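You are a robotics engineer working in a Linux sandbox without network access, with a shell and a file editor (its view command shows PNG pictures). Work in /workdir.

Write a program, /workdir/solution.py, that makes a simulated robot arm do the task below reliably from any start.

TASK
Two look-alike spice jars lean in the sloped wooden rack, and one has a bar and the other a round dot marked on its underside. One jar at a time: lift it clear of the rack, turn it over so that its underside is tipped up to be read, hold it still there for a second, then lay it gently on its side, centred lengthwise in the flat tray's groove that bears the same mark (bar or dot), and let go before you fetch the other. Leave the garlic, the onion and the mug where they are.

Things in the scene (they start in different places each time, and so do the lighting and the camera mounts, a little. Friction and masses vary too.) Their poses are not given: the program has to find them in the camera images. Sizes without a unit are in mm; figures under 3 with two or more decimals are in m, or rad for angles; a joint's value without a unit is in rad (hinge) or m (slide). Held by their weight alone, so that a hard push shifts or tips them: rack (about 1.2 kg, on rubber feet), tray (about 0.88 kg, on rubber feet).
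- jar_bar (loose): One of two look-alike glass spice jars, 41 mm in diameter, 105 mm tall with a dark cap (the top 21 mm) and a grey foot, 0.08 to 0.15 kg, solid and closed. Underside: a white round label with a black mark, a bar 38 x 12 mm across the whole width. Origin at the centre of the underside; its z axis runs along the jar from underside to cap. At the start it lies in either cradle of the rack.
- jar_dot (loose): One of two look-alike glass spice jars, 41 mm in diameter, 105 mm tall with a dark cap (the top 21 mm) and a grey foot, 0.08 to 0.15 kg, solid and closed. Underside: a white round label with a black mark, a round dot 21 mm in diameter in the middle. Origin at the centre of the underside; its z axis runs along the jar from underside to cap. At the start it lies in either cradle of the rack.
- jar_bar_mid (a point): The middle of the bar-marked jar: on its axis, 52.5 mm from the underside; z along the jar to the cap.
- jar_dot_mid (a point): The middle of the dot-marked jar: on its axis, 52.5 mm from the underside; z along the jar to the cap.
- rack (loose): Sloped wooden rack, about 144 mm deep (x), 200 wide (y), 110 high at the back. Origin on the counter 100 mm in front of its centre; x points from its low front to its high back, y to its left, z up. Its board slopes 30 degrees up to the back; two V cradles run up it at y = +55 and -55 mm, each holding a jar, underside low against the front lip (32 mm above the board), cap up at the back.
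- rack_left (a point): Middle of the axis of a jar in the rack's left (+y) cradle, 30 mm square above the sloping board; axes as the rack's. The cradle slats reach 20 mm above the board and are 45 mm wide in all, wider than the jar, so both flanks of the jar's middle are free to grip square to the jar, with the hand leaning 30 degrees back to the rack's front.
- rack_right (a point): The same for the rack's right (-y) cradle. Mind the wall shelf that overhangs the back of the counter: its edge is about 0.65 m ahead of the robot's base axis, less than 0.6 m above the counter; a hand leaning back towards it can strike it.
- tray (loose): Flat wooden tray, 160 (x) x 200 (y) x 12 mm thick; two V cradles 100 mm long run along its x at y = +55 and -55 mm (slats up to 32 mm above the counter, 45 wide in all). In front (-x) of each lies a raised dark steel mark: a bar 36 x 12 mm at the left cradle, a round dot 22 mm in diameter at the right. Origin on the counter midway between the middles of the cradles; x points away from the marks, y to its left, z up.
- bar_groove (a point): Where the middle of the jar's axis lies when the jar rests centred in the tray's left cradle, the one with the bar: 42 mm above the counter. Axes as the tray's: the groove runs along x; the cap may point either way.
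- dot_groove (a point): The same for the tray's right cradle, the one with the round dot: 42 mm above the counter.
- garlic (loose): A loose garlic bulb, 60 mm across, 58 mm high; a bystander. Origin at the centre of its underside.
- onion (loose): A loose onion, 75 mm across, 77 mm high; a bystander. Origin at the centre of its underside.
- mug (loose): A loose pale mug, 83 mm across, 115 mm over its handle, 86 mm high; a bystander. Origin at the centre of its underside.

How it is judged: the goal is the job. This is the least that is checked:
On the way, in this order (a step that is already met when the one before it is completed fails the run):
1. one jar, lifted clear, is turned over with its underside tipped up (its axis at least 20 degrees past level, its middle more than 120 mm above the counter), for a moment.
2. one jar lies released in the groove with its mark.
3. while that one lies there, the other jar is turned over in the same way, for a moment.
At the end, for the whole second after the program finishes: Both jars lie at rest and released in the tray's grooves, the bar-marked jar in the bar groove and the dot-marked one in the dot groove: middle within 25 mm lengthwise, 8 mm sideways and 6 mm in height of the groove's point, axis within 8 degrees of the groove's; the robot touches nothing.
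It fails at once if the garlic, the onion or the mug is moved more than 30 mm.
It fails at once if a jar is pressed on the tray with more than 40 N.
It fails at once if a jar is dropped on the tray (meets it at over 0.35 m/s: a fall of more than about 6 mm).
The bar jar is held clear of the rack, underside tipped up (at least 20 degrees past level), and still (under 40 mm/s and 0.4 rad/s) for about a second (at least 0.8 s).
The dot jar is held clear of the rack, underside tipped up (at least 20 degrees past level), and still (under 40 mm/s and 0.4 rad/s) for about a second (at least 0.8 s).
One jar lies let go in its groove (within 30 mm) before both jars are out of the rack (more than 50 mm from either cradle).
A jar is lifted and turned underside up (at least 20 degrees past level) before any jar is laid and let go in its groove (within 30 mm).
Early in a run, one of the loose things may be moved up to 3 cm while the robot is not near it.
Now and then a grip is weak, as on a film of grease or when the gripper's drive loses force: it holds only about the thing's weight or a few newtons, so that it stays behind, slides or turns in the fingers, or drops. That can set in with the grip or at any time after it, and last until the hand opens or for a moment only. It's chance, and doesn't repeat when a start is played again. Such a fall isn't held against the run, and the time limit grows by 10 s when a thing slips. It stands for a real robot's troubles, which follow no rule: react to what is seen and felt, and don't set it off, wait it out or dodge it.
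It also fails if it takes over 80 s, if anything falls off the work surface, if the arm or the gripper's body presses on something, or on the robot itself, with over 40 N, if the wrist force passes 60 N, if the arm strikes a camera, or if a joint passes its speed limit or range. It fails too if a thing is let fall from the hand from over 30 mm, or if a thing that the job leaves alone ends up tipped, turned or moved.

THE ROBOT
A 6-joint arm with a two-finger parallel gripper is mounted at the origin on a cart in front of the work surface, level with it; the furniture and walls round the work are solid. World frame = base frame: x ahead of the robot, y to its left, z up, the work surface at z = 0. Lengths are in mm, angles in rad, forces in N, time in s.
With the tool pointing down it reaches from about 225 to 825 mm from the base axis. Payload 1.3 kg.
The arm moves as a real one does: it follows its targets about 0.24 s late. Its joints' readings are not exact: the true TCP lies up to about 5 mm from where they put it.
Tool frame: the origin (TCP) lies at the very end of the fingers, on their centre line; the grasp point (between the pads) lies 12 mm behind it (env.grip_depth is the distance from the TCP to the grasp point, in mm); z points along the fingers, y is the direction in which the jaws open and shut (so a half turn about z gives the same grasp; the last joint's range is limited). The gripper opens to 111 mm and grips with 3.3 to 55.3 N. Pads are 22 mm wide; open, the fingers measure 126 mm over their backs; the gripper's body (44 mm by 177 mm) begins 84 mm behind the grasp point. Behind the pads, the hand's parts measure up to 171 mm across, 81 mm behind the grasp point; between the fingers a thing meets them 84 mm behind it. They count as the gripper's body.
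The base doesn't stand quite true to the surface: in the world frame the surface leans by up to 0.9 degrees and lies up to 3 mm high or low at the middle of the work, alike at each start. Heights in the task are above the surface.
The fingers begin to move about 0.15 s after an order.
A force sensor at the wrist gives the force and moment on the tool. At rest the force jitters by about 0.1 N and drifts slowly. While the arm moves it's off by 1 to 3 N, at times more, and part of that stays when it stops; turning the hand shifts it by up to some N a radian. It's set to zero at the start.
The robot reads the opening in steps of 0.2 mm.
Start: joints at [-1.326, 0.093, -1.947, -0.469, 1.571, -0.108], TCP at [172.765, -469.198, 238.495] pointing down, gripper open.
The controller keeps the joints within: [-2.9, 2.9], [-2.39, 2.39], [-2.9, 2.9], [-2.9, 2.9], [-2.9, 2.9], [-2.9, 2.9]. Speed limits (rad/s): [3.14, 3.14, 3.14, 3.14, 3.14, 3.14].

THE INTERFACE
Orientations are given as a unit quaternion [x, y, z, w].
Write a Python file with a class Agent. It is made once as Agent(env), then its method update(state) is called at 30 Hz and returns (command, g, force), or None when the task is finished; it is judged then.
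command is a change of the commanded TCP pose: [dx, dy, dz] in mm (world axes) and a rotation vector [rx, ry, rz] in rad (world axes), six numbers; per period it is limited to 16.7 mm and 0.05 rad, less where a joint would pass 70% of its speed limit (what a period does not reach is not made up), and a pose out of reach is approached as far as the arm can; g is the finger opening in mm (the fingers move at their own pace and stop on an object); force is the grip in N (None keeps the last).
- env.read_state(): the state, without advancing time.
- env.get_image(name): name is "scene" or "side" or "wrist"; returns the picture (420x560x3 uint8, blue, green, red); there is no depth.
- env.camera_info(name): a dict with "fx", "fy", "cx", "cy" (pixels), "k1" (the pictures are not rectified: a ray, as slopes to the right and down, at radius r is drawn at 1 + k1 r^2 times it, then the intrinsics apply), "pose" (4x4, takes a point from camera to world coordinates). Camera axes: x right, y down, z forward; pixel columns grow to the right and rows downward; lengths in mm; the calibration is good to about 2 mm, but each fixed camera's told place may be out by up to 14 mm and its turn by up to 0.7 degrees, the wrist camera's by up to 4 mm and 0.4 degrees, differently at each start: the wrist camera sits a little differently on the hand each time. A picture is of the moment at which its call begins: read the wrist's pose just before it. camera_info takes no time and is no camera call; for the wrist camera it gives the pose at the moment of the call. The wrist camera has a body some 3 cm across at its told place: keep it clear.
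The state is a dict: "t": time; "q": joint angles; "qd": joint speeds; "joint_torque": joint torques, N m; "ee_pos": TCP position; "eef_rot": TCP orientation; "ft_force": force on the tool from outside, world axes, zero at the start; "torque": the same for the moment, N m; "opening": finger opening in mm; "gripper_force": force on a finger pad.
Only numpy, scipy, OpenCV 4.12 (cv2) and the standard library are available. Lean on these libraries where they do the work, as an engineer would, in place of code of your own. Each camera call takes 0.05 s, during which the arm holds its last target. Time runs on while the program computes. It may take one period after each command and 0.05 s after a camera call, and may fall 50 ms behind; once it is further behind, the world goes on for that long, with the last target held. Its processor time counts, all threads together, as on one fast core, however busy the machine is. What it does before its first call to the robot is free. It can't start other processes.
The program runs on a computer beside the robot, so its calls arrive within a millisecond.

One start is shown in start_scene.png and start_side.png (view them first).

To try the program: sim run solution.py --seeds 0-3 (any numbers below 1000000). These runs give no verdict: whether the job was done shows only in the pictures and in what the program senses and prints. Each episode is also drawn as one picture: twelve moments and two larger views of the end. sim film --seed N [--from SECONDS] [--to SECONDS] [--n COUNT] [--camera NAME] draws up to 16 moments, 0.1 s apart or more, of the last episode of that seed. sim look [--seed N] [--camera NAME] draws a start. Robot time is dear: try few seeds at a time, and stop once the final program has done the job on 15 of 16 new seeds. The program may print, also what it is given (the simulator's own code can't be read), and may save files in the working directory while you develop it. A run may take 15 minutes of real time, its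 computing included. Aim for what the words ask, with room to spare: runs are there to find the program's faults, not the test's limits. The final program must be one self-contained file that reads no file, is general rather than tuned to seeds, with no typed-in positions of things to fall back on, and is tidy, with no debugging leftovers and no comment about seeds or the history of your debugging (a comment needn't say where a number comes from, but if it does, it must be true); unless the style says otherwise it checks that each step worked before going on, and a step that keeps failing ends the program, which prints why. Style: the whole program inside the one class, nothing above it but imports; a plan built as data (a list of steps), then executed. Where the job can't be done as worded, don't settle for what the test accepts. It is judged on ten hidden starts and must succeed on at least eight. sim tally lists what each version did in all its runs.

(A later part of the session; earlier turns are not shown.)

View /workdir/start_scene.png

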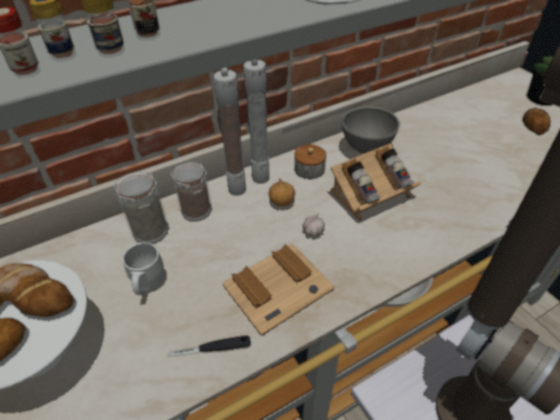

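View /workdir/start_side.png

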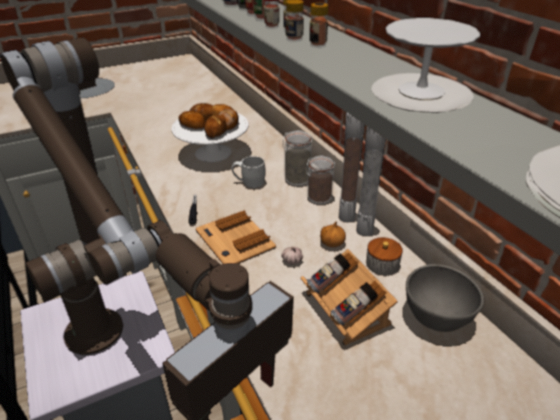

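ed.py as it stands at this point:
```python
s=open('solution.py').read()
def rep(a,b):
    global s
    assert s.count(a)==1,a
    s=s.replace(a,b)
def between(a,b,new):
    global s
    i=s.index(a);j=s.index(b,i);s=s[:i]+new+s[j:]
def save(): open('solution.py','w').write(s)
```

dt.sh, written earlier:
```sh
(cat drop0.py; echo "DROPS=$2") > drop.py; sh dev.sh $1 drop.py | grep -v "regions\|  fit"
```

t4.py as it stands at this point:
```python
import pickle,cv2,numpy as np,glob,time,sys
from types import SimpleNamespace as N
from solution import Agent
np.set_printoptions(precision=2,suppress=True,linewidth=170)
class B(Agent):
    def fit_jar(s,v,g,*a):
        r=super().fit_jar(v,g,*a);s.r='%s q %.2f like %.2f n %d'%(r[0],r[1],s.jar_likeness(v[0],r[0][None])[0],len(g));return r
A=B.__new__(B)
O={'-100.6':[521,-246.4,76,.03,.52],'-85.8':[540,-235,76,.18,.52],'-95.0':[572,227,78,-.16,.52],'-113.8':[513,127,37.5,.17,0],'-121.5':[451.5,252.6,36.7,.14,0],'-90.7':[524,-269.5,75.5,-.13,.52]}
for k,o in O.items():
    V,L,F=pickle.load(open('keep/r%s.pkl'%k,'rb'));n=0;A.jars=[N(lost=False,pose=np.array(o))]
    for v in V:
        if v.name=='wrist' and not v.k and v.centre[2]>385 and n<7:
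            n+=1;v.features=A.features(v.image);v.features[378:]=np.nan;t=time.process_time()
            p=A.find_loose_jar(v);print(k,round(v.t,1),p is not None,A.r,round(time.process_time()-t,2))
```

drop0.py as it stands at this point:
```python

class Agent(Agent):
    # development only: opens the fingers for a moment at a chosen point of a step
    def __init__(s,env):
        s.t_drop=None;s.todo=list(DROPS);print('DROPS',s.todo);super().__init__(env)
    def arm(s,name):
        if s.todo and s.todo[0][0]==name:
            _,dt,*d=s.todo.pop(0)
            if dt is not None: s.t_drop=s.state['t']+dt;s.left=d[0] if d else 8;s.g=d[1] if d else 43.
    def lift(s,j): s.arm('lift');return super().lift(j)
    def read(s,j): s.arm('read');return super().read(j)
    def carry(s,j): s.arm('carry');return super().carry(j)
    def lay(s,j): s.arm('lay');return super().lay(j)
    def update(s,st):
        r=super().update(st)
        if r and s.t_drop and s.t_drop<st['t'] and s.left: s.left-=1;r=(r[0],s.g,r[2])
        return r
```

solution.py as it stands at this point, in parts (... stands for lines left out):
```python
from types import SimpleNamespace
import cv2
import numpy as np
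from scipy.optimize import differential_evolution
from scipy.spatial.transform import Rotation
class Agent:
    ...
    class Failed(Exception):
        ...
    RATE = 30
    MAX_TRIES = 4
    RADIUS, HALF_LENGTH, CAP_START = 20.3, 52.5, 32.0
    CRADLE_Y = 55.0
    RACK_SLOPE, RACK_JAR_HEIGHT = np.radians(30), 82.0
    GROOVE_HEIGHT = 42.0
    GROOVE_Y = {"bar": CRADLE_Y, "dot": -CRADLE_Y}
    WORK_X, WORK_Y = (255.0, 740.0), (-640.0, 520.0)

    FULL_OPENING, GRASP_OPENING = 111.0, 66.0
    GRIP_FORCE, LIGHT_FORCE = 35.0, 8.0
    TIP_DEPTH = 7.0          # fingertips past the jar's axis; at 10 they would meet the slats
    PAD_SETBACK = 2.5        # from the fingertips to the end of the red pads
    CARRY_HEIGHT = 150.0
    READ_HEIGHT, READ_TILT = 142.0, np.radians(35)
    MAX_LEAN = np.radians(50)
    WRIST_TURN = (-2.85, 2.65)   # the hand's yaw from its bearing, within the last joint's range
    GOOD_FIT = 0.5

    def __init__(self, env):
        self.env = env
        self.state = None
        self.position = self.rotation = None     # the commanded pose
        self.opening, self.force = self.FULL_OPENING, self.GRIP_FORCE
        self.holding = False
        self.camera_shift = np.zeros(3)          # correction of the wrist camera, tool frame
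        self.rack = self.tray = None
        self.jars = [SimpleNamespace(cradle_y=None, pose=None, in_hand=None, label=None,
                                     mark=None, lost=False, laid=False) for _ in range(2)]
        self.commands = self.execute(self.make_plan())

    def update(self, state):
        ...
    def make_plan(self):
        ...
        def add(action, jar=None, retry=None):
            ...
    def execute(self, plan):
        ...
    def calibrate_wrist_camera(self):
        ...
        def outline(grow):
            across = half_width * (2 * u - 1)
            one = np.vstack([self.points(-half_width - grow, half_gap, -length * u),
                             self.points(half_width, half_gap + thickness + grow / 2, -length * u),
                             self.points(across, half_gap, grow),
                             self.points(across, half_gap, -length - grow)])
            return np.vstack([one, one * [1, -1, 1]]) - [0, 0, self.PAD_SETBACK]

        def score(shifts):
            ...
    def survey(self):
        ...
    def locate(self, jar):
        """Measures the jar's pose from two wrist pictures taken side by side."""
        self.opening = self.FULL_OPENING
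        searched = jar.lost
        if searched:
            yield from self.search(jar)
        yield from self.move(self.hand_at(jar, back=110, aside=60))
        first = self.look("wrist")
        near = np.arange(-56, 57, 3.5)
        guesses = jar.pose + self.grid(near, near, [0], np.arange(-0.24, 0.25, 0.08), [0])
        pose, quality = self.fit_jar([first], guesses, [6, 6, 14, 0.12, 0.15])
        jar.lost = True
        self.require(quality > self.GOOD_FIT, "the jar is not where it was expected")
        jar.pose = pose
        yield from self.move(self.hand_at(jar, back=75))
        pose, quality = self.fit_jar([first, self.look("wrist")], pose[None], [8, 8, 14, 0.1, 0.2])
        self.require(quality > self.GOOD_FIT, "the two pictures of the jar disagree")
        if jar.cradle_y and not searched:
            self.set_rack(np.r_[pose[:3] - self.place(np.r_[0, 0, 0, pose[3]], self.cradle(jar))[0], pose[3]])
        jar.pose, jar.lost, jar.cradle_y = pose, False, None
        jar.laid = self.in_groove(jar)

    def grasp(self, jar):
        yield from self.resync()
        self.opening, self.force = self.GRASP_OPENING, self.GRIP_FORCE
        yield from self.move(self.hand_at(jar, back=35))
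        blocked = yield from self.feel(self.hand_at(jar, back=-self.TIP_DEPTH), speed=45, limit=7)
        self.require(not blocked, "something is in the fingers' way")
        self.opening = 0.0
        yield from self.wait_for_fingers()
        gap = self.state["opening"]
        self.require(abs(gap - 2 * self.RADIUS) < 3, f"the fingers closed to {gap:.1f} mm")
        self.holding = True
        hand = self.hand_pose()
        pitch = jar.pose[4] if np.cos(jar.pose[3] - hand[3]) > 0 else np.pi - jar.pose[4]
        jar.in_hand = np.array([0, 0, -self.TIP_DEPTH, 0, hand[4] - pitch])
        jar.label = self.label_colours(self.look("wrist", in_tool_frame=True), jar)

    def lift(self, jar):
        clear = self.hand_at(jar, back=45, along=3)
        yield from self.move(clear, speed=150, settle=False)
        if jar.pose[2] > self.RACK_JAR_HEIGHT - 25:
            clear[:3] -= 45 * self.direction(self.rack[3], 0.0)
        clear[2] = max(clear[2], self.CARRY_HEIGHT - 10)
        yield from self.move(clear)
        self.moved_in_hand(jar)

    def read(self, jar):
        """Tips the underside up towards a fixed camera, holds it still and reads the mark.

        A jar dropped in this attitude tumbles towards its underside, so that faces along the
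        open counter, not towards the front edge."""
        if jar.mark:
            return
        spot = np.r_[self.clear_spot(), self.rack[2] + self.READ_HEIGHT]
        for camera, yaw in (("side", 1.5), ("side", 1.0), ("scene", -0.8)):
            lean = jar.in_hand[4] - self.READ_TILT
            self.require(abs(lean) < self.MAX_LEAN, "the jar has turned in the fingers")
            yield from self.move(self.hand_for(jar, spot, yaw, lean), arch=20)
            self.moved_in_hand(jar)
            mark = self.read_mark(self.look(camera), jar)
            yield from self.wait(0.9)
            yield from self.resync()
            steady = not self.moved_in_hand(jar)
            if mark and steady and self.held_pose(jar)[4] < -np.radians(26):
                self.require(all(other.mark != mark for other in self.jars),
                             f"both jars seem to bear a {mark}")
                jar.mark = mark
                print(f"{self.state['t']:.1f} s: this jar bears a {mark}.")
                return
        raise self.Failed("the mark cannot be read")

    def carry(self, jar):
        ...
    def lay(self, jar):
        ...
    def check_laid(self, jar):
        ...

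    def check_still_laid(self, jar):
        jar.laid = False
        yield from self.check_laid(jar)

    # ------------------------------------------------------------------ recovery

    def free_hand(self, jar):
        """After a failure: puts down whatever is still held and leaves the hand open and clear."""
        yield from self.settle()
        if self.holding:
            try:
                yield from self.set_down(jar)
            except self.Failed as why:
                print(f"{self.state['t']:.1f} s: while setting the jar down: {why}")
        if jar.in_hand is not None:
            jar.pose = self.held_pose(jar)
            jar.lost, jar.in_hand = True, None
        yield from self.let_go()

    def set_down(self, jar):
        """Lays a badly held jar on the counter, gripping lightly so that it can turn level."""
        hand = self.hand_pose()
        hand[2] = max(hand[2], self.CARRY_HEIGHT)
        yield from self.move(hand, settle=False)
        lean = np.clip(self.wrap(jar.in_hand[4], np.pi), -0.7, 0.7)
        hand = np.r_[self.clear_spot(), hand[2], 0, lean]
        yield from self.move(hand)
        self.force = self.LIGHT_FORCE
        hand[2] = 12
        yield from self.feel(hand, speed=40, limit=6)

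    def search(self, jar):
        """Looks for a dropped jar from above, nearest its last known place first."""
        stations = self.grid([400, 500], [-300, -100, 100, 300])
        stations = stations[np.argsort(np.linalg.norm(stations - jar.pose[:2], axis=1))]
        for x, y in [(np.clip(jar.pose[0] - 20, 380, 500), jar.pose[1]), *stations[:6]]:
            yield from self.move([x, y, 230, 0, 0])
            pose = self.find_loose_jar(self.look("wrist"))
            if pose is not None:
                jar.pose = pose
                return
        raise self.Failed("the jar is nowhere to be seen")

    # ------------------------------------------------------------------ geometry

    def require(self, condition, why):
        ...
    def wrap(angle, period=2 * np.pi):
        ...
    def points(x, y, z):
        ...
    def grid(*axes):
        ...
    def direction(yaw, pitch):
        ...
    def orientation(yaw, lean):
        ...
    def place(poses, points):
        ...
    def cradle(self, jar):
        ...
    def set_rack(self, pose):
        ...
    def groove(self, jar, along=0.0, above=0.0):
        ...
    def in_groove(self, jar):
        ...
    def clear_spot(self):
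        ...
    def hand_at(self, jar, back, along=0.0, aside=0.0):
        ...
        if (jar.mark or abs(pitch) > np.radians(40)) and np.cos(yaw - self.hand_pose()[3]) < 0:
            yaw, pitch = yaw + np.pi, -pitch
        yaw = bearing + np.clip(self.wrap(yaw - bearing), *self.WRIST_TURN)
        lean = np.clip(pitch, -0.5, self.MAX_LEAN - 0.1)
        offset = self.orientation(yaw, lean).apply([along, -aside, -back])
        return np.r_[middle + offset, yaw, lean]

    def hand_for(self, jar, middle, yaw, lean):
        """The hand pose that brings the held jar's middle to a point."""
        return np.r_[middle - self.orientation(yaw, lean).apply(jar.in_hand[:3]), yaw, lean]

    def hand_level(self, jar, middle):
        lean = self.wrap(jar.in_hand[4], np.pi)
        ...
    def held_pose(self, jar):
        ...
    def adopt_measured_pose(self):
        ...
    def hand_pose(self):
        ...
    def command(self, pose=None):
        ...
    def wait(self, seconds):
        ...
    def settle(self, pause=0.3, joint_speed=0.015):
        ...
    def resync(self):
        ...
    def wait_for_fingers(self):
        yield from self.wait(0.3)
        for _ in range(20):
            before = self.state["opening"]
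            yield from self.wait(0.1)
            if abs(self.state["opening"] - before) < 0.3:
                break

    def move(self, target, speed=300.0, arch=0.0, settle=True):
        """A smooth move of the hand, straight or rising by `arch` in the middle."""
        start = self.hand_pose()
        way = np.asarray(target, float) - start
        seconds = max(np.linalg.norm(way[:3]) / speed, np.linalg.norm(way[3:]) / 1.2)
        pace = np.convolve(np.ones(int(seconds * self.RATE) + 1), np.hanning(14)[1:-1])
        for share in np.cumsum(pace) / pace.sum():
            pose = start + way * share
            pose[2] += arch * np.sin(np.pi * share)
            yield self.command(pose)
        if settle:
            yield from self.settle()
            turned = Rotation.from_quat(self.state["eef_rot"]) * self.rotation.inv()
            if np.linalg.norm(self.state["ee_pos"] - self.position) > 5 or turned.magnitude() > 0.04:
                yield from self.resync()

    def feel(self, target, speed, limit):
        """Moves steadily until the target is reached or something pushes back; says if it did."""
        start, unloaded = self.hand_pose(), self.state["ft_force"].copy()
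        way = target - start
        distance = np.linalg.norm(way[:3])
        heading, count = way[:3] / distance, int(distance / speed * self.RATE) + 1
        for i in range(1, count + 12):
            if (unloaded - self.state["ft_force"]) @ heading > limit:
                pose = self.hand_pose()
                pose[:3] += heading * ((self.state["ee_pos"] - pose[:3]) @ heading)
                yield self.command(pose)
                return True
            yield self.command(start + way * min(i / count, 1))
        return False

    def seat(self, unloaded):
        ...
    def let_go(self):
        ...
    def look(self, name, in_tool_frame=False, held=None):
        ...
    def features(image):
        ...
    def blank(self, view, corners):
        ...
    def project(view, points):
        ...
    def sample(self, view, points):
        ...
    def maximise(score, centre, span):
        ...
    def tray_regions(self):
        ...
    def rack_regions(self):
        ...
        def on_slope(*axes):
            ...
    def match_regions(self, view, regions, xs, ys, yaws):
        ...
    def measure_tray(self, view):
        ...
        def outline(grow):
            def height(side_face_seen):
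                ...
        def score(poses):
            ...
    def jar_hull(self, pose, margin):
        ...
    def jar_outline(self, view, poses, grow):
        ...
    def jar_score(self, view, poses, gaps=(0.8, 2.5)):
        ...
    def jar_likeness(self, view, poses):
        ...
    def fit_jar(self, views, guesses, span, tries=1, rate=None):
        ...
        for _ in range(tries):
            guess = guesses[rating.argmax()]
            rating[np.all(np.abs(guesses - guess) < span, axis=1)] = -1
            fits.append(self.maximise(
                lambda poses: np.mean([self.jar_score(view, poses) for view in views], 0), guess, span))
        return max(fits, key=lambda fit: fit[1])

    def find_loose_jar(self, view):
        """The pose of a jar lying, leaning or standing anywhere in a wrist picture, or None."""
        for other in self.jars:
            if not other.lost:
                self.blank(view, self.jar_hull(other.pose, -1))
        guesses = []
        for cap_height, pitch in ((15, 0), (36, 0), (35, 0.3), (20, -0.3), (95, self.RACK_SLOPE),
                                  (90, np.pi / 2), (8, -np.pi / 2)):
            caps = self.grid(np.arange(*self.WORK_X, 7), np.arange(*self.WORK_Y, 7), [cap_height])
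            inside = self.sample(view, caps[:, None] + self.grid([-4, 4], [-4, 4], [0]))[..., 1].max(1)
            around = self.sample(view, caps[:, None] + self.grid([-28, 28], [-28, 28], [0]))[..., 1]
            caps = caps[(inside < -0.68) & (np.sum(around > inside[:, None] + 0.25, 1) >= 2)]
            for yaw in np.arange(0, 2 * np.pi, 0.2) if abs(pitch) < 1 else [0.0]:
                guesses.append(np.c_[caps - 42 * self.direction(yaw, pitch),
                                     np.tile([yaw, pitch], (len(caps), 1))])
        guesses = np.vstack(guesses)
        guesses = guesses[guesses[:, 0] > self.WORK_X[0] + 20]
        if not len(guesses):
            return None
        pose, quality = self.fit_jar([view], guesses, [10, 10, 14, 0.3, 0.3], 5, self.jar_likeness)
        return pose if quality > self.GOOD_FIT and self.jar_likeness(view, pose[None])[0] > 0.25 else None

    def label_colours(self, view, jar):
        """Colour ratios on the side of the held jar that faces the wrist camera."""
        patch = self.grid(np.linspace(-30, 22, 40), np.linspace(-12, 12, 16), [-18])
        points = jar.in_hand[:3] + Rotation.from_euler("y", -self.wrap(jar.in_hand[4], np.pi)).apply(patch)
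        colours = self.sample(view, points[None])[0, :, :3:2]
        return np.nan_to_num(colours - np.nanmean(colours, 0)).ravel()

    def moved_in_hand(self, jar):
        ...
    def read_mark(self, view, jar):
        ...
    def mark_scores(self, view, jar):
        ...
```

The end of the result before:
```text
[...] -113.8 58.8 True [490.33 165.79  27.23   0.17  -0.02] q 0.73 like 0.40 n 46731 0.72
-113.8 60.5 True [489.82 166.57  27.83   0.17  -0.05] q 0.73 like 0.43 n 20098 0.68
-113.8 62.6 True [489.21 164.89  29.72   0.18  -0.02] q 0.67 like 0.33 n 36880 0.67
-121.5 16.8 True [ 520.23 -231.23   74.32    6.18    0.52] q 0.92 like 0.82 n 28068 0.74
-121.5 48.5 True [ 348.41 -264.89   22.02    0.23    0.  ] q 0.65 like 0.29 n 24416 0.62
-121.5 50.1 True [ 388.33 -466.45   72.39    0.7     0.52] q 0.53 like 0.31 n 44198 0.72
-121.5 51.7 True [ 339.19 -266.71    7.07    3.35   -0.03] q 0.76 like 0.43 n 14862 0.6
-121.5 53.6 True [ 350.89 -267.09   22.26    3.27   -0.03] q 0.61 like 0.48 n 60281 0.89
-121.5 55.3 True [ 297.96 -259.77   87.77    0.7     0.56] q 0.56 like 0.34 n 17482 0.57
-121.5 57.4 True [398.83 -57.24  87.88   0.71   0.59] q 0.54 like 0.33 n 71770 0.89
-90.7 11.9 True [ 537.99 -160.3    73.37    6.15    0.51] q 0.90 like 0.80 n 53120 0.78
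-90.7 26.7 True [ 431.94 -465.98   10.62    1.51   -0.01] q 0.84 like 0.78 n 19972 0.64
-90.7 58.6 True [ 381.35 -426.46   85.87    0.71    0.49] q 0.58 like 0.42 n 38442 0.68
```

```bash
cd /workdir; python3 - <<'E'
from ed import *
rep('''    def find_loose_jar''','''    def either_way(self, view, fit):
        """The better of a fit and the same jar turned end for end."""
        x, y, z, yaw, pitch = fit[0]
        turned = self.fit_jar([view], np.array([[x, y, z, yaw + np.pi, -pitch]]), [16, 16, 18, 0.2, 0.2])
        return max(fit, turned, key=lambda each: each[1])

    def find_loose_jar''')
between('''        pose, quality = self.fit_jar([view], guesses, [10''','''    def label_colours''','''        fit = self.fit_jar([view], guesses, [10, 10, 14, 0.3, 0.3], 5, self.jar_likeness)
        pose, quality = self.either_way(view, fit)
        convincing = quality > self.GOOD_FIT + 0.05 and self.jar_likeness(view, pose[None])[0] > 0.25
        return pose if convincing else None

''')
rep('''        pose, quality = self.fit_jar([first], guesses, [6, 6, 14, 0.12, 0.15])
''','''        fit = self.fit_jar([first], guesses, [6, 6, 14, 0.12, 0.2])
        pose, quality = self.either_way(first, fit) if searched else fit
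''')
between('''        stations = self.grid''','''            pose = self.find_loose''','''        stations = self.grid([370, 520], [-480, -260, -40, 180, 380])
        stations = stations[np.argsort(np.linalg.norm(stations - jar.pose[:2], axis=1))]
        for x, y in [(np.clip(jar.pose[0] - 60, 370, 520), jar.pose[1]), *stations[:7]]:
            yield from self.move([x, y, 230, 0, 0.2])
''')
between('''    def grasp(self''','''    def read(self''','''    def grasp(self, jar):
        """Grips the jar's middle, or if something is in the fingers' way, another part of it."""
        yield from self.resync()
        self.force = self.GRIP_FORCE
        for along, depth, opening in self.GRIPS:
            self.opening = opening
            yield from self.move(self.hand_at(jar, back=35, along=along))
            if (yield from self.feel(self.hand_at(jar, back=-depth, along=along), speed=45, limit=6)):
                continue
            self.opening = 0.0
            yield from self.wait_for_fingers()
            gap = self.state["opening"]
            self.require(gap > 2 * self.RADIUS - 3, "the fingers closed on nothing")
            if gap < 2 * self.RADIUS + 2.5:
                break
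            self.opening = opening
            yield from self.wait_for_fingers()
        else:
            raise self.Failed("something is in the fingers' way")
        self.holding = True
        hand = self.hand_pose()
        pitch = jar.pose[4] if np.cos(jar.pose[3] - hand[3]) > 0 else np.pi - jar.pose[4]
        jar.in_hand = np.array([-along, 0, -depth, 0, hand[4] - pitch])
        jar.label = self.label_colours(self.look("wrist", in_tool_frame=True), jar)

    def lift(self, jar):
        """Straight up, so that a jar that slips falls back where it lay."""
        hand = self.hand_pose()
        hand[2] = max(hand[2] + 40, self.CARRY_HEIGHT - 12)
        yield from self.move(hand, speed=150, watch_grip=True)
        self.check_grip(jar)

''')
rep('''            self.moved_in_hand(jar)
            mark = self.read_mark(self.look(camera), jar)
            yield from self.wait(0.9)
            yield from self.resync()
            steady = not self.moved_in_hand(jar)
''','''            self.check_grip(jar)
            mark = self.read_mark(self.look(camera), jar)
            yield from self.wait(0.9)
            yield from self.resync()
            steady = not self.check_grip(jar)
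''')
rep('''    def free_hand''','''    def require_firm_grip(self):
        self.require(self.state["gripper_force"] > self.force / 2, "the grip has gone weak")

    def check_grip(self, jar):
        """Fails if the grip is weak or the jar is sliding out; says if the jar has moved at all."""
        self.require_firm_grip()
        before = jar.in_hand
        moved = self.moved_in_hand(jar)
        self.require(np.all(np.abs(jar.in_hand - before)[::2] < [4, 6, 0.12]),
                     "the jar is sliding in the fingers")
        return moved

    def free_hand''')
between('''    def set_down''','''    def search''','''    def set_down(self, jar):
        """Puts a badly held jar back if it is still over its place, or else on the open counter."""
        hand = self.hand_pose()
        lean = hand[4] + self.wrap(jar.in_hand[4] + jar.pose[4] * np.sign(np.cos(jar.pose[3] - hand[3]))
                                   - hand[4], np.pi)
        if np.linalg.norm(hand[:2] - jar.pose[:2]) < 40 and abs(lean - hand[4]) < 0.4:
            target = self.hand_for(jar, jar.pose[:3], hand[3], lean)
            if hand[2] > target[2] + 15:
                yield from self.move(target + [0, 0, 15, 0, 0], speed=120)
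            target[2] -= 2
        else:
            lean = np.clip(self.wrap(jar.in_hand[4], np.pi), -0.7, 0.7)
            if np.linalg.norm(hand[:2] - self.clear_spot()) > 60:
                yield from self.move(np.r_[hand[:2], max(hand[2], self.CARRY_HEIGHT), hand[3:]], settle=False)
                yield from self.move(np.r_[self.clear_spot(), self.CARRY_HEIGHT, 0, lean], settle=False)
            target = np.r_[self.clear_spot(), 75, self.hand_pose()[3], lean]
            yield from self.move(target)
            target[2] = 0
        self.force = self.LIGHT_FORCE
        yield from self.feel(target, speed=40, limit=4)

''')
rep("arch=0.0, settle=True)","arch=0.0, settle=True, watch_grip=False)")
rep('''            pose[2] += arch * np.sin(np.pi * share)
''','''            pose[2] += arch * np.sin(np.pi * share)
            if watch_grip:
                self.require_firm_grip()
''')
between('''    FULL_OPENING''','''    PAD_SETBACK''','''    FULL_OPENING, RELEASE_OPENING = 111.0, 66.0
    GRIP_FORCE, LIGHT_FORCE = 35.0, 8.0
    # Grips in the order they are tried: place along the jar, fingertips' depth past its axis
    # (at 10 they would meet a cradle's slats), opening on the way in.
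    GRIPS = [(0, 7, 66), (0, 3, 48), (-28, 6, 52), (20, 6, 52)]
''')
import ed
ed.s=ed.s.replace("GRASP_OPENING","RELEASE_OPENING")
rep("distance = np.linalg.norm(way[:3])\n        heading","distance = max(np.linalg.norm(way[:3]), 1e-6)\n        heading")
save()
t=open('t4.py').read()
t=t.replace("v.features[378:]=np.nan;","v.features[378:]=np.nan;[cv2.fillConvexPoly(v.features,np.int32(p),(np.nan,)*4) for p in ([[195,245],[217,245],[217,290],[180,380],[110,380]],[[410,245],[440,245],[560,345],[490,385],[410,290]])];")
t=t.replace("def fit_jar(s,v,g,*a):\n        r=super().fit_jar(v,g,*a);","def either_way(s,v,g):\n        r=super().either_way(v,g);").replace("v[0],r[0]","v,r[0]")
open('t4.py','w').write(t)
E
python3 t4.py
```

```text
-100.6 14.9 False [281.85   1.51  71.14   8.44  -0.73] q 0.43 like 0.24 n 2 0.74
-100.6 16.5 False [255.57 159.2   60.18   4.34  -0.55] q 0.52 like 0.24 n 2 0.74
-100.6 18.3 False [ 283.65 -560.73   81.39    4.53   -0.33] q 0.45 like 0.16 n 2 0.74
-100.6 20.2 True [306.74 216.3   82.39   5.42   0.68] q 0.64 like 0.35 n 2 0.89
-100.6 22.3 True [311.19 -31.85  86.94   8.66  -0.74] q 0.64 like 0.33 n 2 0.75
-100.6 25.0 False [396.13  95.51  76.56   3.24   0.22] q 0.45 like 0.24 n 2 0.85
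-100.6 26.6 False [550.08 -84.39  49.91   0.07   0.12] q 0.48 like 0.26 n 2 0.96
-85.8 15.1 False [278.11 -25.76  86.81   4.84   0.22] q 0.43 like 0.26 n 2 0.58
-85.8 16.5 False [ 280.93 -578.45   74.6     4.48   -0.37] q 0.43 like 0.17 n 2 0.58
-85.8 18.1 False [258.3  147.05  62.66   4.48  -0.39] q 0.53 like 0.30 n 2 0.58
-85.8 20.0 True [303.61 -27.89  77.68   8.64  -0.72] q 0.62 like 0.30 n 2 0.59
-85.8 21.6 False [291.3  217.91  64.11   8.14  -0.34] q 0.48 like 0.21 n 2 0.71
-85.8 23.4 False [309.23 307.11  46.37   5.86  -0.51] q 0.54 like 0.23 n 2 0.73
-85.8 33.9 False [307.98 315.19  44.89   5.89  -0.32] q 0.52 like 0.19 n 2 0.6
-95.0 14.1 True [369.04 169.18  10.71   2.9    0.01] q 0.66 like 0.42 n 2 0.74
-95.0 15.6 True [369.07 169.43  12.85   2.91   0.  ] q 0.71 like 0.42 n 2 0.69
-95.0 17.0 True [369.29 169.94  12.32   2.89  -0.02] q 0.71 like 0.48 n 2 0.64
-95.0 58.6 True [ 493.39 -149.87   36.28    6.16   -0.04] q 0.90 like 0.85 n 2 0.61
-113.8 14.9 True [ 555.6  -212.64   75.39    0.11    0.53] q 0.73 like 0.44 n 2 0.61
-113.8 53.7 True [491.29 165.97  27.67   6.44  -0.01] q 0.75 like 0.47 n 2 0.69
-113.8 55.2 True [490.82 163.32  22.27   0.16  -0.02] q 0.70 like 0.36 n 2 0.65
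-113.8 56.9 True [491.88 165.63  26.36   0.16  -0.02] q 0.75 like 0.47 n 2 0.61
-113.8 58.8 True [490.33 165.79  27.23   0.17  -0.02] q 0.73 like 0.40 n 2 0.66
-113.8 60.5 True [489.57 166.49  28.46   0.17  -0.06] q 0.73 like 0.43 n 2 0.62
-113.8 62.6 True [489.21 164.89  29.72   0.18  -0.02] q 0.67 like 0.33 n 2 0.62
-121.5 16.8 True [ 520.23 -231.23   74.32    6.18    0.52] q 0.92 like 0.82 n 2 0.66
-121.5 48.5 True [ 347.26 -265.1    20.61    3.37   -0.04] q 0.76 like 0.43 n 2 0.59
-121.5 50.1 True [ 344.62 -267.8    16.18    3.35   -0.01] q 0.74 like 0.41 n 2 0.72
-121.5 51.7 True [ 339.19 -266.71    7.07    3.35   -0.03] q 0.76 like 0.43 n 2 0.59
-121.5 53.6 True [299.98 195.69  74.05   8.61  -0.7 ] q 0.63 like 0.38 n 2 0.76
-121.5 55.3 False [254.98 165.84  61.1    4.34  -0.55] q 0.49 like 0.30 n 2 0.61
-121.5 57.4 False [444.18 116.09  68.42   0.17   0.58] q 0.45 like 0.41 n 2 0.79
-90.7 11.9 True [ 537.99 -160.3    73.37    6.15    0.51] q 0.90 like 0.80 n 2 0.73
-90.7 26.7 True [ 431.94 -465.98   10.62    1.51   -0.01] q 0.84 like 0.78 n 2 0.63
-90.7 58.6 False [302.13  54.45  78.24   8.39  -0.51] q 0.51 like 0.32 n 2 0.62
```

```bash
cd /workdir; python3 - <<'E'
from ed import *
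rep('''            caps = caps[(inside < -0.68) & (np.sum(around > inside[:, None] + 0.25, 1) >= 2)]
''','''            behind = caps[:, 0] + (caps[:, 0] - view.centre[0]) * cap_height / (view.centre[2] - cap_height)
            caps = caps[(inside < -0.68) & (np.sum(around > inside[:, None] + 0.25, 1) >= 2)
                        & (behind > self.WORK_X[0] - 10)]
''')
between('''        lean = hand[4] + self.wrap''','''        if np.linalg.norm(hand[:2] - jar.pose''','''        lean = self.wrap(jar.in_hand[4] + self.resting_slope(jar))
''')
rep('''        hand = self.hand_pose()
        pitch = jar.pose[4] if np.cos(jar.pose[3] - hand[3]) > 0 else np.pi - jar.pose[4]
        jar.in_hand = np.array([-along, 0, -depth, 0, hand[4] - pitch])
''','''        jar.in_hand = np.array([-along, 0, -depth, 0, self.hand_pose()[4] - self.resting_slope(jar)])
''')
rep('''    def hand_for''','''    def resting_slope(self, jar):
        """A resting jar's pitch, measured from the direction in which the hand is heading."""
        return jar.pose[4] if np.cos(jar.pose[3] - self.hand_pose()[3]) > 0 else np.pi - jar.pose[4]

    def hand_for''')
rep("self.clear_spot(), 75,","self.clear_spot(), 90,")
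save()
t=open('drop0.py').read()
t=t.replace("r=(r[0],s.g,r[2])","r=(r[0],s.g,r[2]) if s.g>10 else (r[0],r[1],s.g)\n        if s.t_drop and s.g<10 and not s.holding: s.left=0")
open('drop0.py','w').write(t)
E
python3 t4.py | grep True | cut -c1-80; sh dt.sh 13 "[('lift',.5,999,3.3),('read',1.5,999,3.3)]"; sh dt.sh 14 "[('carry',1.,3,41.6),('read',3.,3,41.6)]"
```

```text
-85.8 16.5 True [ 282.46 -553.65   77.92    0.98    0.78] q 0.59 like 0.31 n 2 0
-95.0 14.1 True [369.04 169.18  10.71   2.9    0.01] q 0.66 like 0.42 n 2 0.79
-95.0 15.6 True [369.07 169.43  12.85   2.91   0.  ] q 0.71 like 0.42 n 2 0.74
-95.0 17.0 True [369.29 169.94  12.32   2.89  -0.02] q 0.71 like 0.48 n 2 0.7
-95.0 58.6 True [ 493.39 -149.87   36.28    6.16   -0.04] q 0.90 like 0.85 n 2 0
-113.8 14.9 True [ 555.6  -212.64   75.39    0.11    0.53] q 0.73 like 0.44 n 2 
-113.8 53.7 True [491.29 165.97  27.67   6.44  -0.01] q 0.75 like 0.47 n 2 0.78
-113.8 55.2 True [490.82 163.32  22.27   0.16  -0.02] q 0.70 like 0.36 n 2 0.71
-113.8 56.9 True [491.88 165.63  26.36   0.16  -0.02] q 0.75 like 0.47 n 2 0.68
-113.8 58.8 True [490.33 165.79  27.23   0.17  -0.02] q 0.73 like 0.40 n 2 0.95
-113.8 60.5 True [489.57 166.49  28.46   0.17  -0.06] q 0.73 like 0.43 n 2 0.85
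-113.8 62.6 True [489.21 164.89  29.72   0.18  -0.02] q 0.67 like 0.33 n 2 0.69
-121.5 16.8 True [ 520.23 -231.23   74.32    6.18    0.52] q 0.92 like 0.82 n 2 
-121.5 48.5 True [ 347.26 -265.1    20.61    3.37   -0.04] q 0.76 like 0.43 n 2 
-121.5 50.1 True [ 344.62 -267.8    16.18    3.35   -0.01] q 0.74 like 0.41 n 2 
-121.5 51.7 True [ 339.19 -266.71    7.07    3.35   -0.03] q 0.76 like 0.43 n 2 
-90.7 11.9 True [ 537.99 -160.3    73.37    6.15    0.51] q 0.90 like 0.80 n 2 0
-90.7 26.7 True [ 431.94 -465.98   10.62    1.51   -0.01] q 0.84 like 0.78 n 2 0
seed 13: ran (77.38 s, 2.38 s of it while the program computed)
  peaks (forces smoothed over 0.04 s; joint_speed as a share of its limit): {'wrist_N': 7.77, 'joint_speed': 0.61}
  printed:
    DROPS [('lift', 0.5, 999, 3.3), ('read', 1.5, 999, 3.3)]
     3.9 jar1 [ 524.79 -119.75   76.07   -0.1     0.53] 0.85 n=7623 cpu 0.19
     5.1 jar2 [ 524.16 -118.87   77.32   -0.1     0.53] 0.84 n=1 cpu 0.23
    8.7 s: lift failed: the grip has gone weak
     14.0 jar1 [ 524.34 -118.93   74.85   -0.09    0.52] 0.81 n=21417 cpu 0.62
     14.0 jar1 [ 526.05 -119.45   70.08    3.03   -0.32] 0.58 n=1 cpu 0.09
     16.1 jar1 [ 524.49 -119.25   76.99   -0.1     0.53] 0.87 n=7623 cpu 0.16
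     16.1 jar1 [ 524.39 -118.3    80.19    3.01   -0.44] 0.56 n=1 cpu 0.10
     17.3 jar2 [ 524.14 -118.77   77.54   -0.09    0.53] 0.85 n=1 cpu 0.20
    24.3 s: read failed: the grip has gone weak
     32.5 jar1 [ 425.26 -371.35   10.63    1.5    -0.02] 0.76 n=2055 cpu 0.51
     32.5 jar1 [ 424.53 -372.18   19.32    4.63    0.02] 0.35 n=1 cpu 0.10
     35.2 jar1 [ 425.76 -370.77   12.44    1.49   -0.  ] 0.76 n=7623 cpu 0.23
     35.2 jar1 [ 427.37 -370.68    7.5     4.6     0.12] 0.41 n=1 cpu 0.16
     36.6 jar2 [ 425.17 -371.01   12.88    1.5     0.01] 0.78 n=1 cpu 0.18
      marks {'bar': 0.98, 'dot': 0.55}
    44.0 s: this jar bears a bar.
     51.1 seat [ 0.24 -0.03 -0.23] F [0.63 0.45 5.03] peak 7.4 off [ 1.27 -0.54  0.66] gap 40.602
     53.7 jar1 [490.77 230.88  37.63  -0.19   0.01] 0.89 n=441 cpu 0.16
     56.1 jar1 [ 513.55 -228.81   76.19   -0.1     0.52] 0.86 n=7623 cpu 0.19
     57.2 jar2 [ 513.14 -228.35   76.64   -0.1     0.52] 0.85 n=1 cpu 0.26
      marks {'bar': 0.6, 'dot': 0.98}
    65.4 s: this jar bears a dot.
     72.0 seat [ 0.31 -0.07 -0.17] F [0.49 0.13 6.69] peak 7.0 off [ 1.11 -0.59  0.55] gap 40.602
     74.6 jar1 [467.77 123.43  37.54  -0.19   0.01] 0.87 n=441 cpu 0.10
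     75.9 jar1 [490.93 231.05  37.81  -0.19   0.01] 0.90 n=441 cpu 0.10
    Both jars lie in their grooves.
    dump -104.8 shift [-0.74 -1.91  1.89] clear 31 q [-1.32  0.   -2.51 -2.    1.05 -2.39] [ 0.45  0.69 -1.92 -0.45  1.84  0.6 ]
seed 13 drawn, picture: /workdir/pics/film_29_13.png
1 run
seed 14: stopped at 80.00 s: out of time (80.0 s, 15.37 s of it while the program computed)
  peaks (forces smoothed over 0.04 s; joint_speed as a share of its limit): {'wrist_N': 2.79, 'joint_speed': 0.48}
  printed:
    DROPS [('carry', 1.0, 3, 41.6), ('read', 3.0, 3, 41.6)]
     4.0 jar1 [ 539.8  -122.75   75.21    0.14    0.52] 0.78 n=7623 cpu 0.15
     5.2 jar2 [ 539.01 -122.31   76.54    0.15    0.51] 0.77 n=1 cpu 0.29
      marks {'bar': 0.98, 'dot': 0.55}
    13.4 s: this jar bears a bar.
    14.8 s: carry failed: the jar slipped out of the fingers
     17.5 jar1 [384.39 249.95  36.25   2.7    0.36] 0.45 n=2788 cpu 0.62
     17.5 jar1 [384.44 240.57  45.53   5.85  -0.49] 0.22 n=1 cpu 0.11
     18.9 jar1 [384.23 250.02  36.46   2.69   0.35] 0.45 n=2992 cpu 0.60
     18.9 jar1 [383.38 243.89  41.56   5.88  -0.54] 0.23 n=1 cpu 0.12
     20.8 jar1 [ 613.94 -271.1    30.63    2.49    0.55] 0.33 n=16742 cpu 0.75
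     20.8 jar1 [ 598.06 -265.68   13.29    5.77   -0.6 ] 0.20 n=1 cpu 0.16
     23.3 jar1 [ 272.02 -522.93   39.58    4.23   -0.08] 0.25 n=281 cpu 0.77
     23.3 jar1 [ 260.87 -511.67   57.23    7.57    0.28] 0.28 n=1 cpu 0.15
     26.5 jar1 [424.48 217.44  61.99  -0.29   1.56] 0.42 n=7214 cpu 0.61
     26.5 jar1 [419.83 220.65  79.37   2.65  -1.56] 0.47 n=1 cpu 0.11
     29.5 jar1 [684.2  -16.91  82.51   0.9    0.82] 0.35 n=14024 cpu 0.65
     29.5 jar1 [699.67  -0.97  68.42   4.06  -0.84] 0.20 n=1 cpu 0.14
     32.4 jar1 [527.76 227.82  61.25  -0.2    1.45] 0.45 n=31942 cpu 1.13
     32.4 jar1 [523.57 226.28  68.11   2.93  -1.44] 0.51 n=1 cpu 0.12
     35.2 jar1 [305.23 321.99  33.56   5.94  -0.03] 0.41 n=3747 cpu 0.77
     35.2 jar1 [308.29 312.56  41.63   9.28   0.22] 0.27 n=1 cpu 0.15
    35.2 s: locate failed: the jar is nowhere to be seen
     39.0 jar1 [384.58 249.52  36.58   2.69   0.33] 0.45 n=2712 cpu 0.68
     39.0 jar1 [387.19 233.6   49.83   5.71  -0.3 ] 0.24 n=1 cpu 0.14
     40.2 jar1 [383.78 250.26  36.06   2.7    0.36] 0.46 n=2965 cpu 0.52
     40.2 jar1 [385.17 246.74  43.5    5.94  -0.48] 0.24 n=1 cpu 0.09
     42.1 jar1 [ 613.67 -263.96   36.35    2.37    0.54] 0.34 n=16803 cpu 0.65
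     42.1 jar1 [ 624.89 -256.96   54.01    5.39   -0.73] 0.21 n=1 cpu 0.13
     44.5 jar1 [ 271.43 -525.36   43.63    4.27   -0.  ] 0.25 n=305 cpu 0.66
     44.5 jar1 [ 267.29 -509.57   56.23    7.57    0.06] 0.28 n=1 cpu 0.09
     47.5 jar1 [425.99 215.34  61.75  -0.3    1.56] 0.42 n=7271 cpu 0.52
     47.5 jar1 [428.16 214.04  66.01   2.65  -1.56] 0.50 n=1 cpu 0.10
     50.3 jar1 [684.14 -17.58  83.39   0.91   0.82] 0.35 n=13835 cpu 0.66
     50.3 jar1 [696.46  -7.36  84.37   4.02  -0.77] 0.19 n=1 cpu 0.10
     53.4 jar1 [536.54 226.8   61.52  -0.14   1.52] 0.39 n=32389 cpu 1.13
     53.4 jar1 [523.97 226.53  68.77   2.91  -1.44] 0.50 n=1 cpu 0.14
     55.9 jar1 [304.82 321.69  31.46   5.93  -0.02] 0.41 n=3726 cpu 0.50
     55.9 jar1 [307.9  312.31  40.96   9.27   0.22] 0.27 n=1 cpu 0.09
    55.9 s: locate failed: the jar is nowhere to be seen
     59.3 jar1 [382.5  252.57  32.2    2.7    0.39] 0.45 n=2819 cpu 0.71
     59.3 jar1 [384.77 250.41  38.36   5.98  -0.51] 0.22 n=1 cpu 0.13
     60.6 jar1 [383.56 250.97  35.04   2.7    0.36] 0.46 n=2900 cpu 0.71
     60.6 jar1 [385.06 246.94  43.12   5.94  -0.47] 0.24 n=1 cpu 0.14
     62.7 jar1 [ 658.79 -212.52   85.72    4.77    0.69] 0.27 n=16771 cpu 0.60
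     62.7 jar1 [ 658.8  -204.88   76.82    7.9    -0.63] 0.20 n=1 cpu 0.09
     64.9 jar1 [ 271.69 -524.42   45.59    4.27   -0.12] 0.25 n=304 cpu 0.61
     64.9 jar1 [ 260.58 -515.46   63.23    7.61    0.32] 0.31 n=1 cpu 0.13
     67.8 jar1 [425.84 215.59  63.71  -0.3   -1.58] 0.40 n=7207 cpu 0.64
     67.8 jar1 [428.   214.27  68.75   2.64   1.58] 0.51 n=1 cpu 0.13
     70.7 jar1 [686.34 -17.85  79.98   0.73   0.82] 0.36 n=13866 cpu 0.65
     70.7 jar1 [682.96 -21.12  81.71   3.94  -0.65] 0.22 n=1 cpu 0.10
     73.7 jar1 [536.44 226.8   62.    -0.16   1.52] 0.39 n=32393 cpu 1.00
     73.7 jar1 [523.42 226.55  68.4    2.91  -1.44] 0.50 n=1 cpu 0.14
     76.1 jar1 [305.5  322.34  33.66   5.94  -0.03] 0.42 n=3782 cpu 0.69
     76.1 jar1 [297.74 309.77  24.32   9.28   0.23] 0.25 n=1 cpu 0.13
    76.1 s: locate failed: the jar is nowhere to be seen
    dump -102.2 shift [ 1.05 -0.66  1.  ] clear 43 q [-1.32 -0.29 -2.51 -1.84  1.05 -2.19] [ 0.75  0.66 -1.9  -0.46  1.87  0.74]
     79.8 jar1 [382.74 248.1   34.18   2.64   0.38] 0.44 n=2690 cpu 0.61
     79.8 jar1 [387.25 232.96  50.86   5.71  -0.3 ] 0.23 n=1 cpu 0.12
seed 14 drawn, picture: /workdir/pics/film_30_14.png
1 run
```

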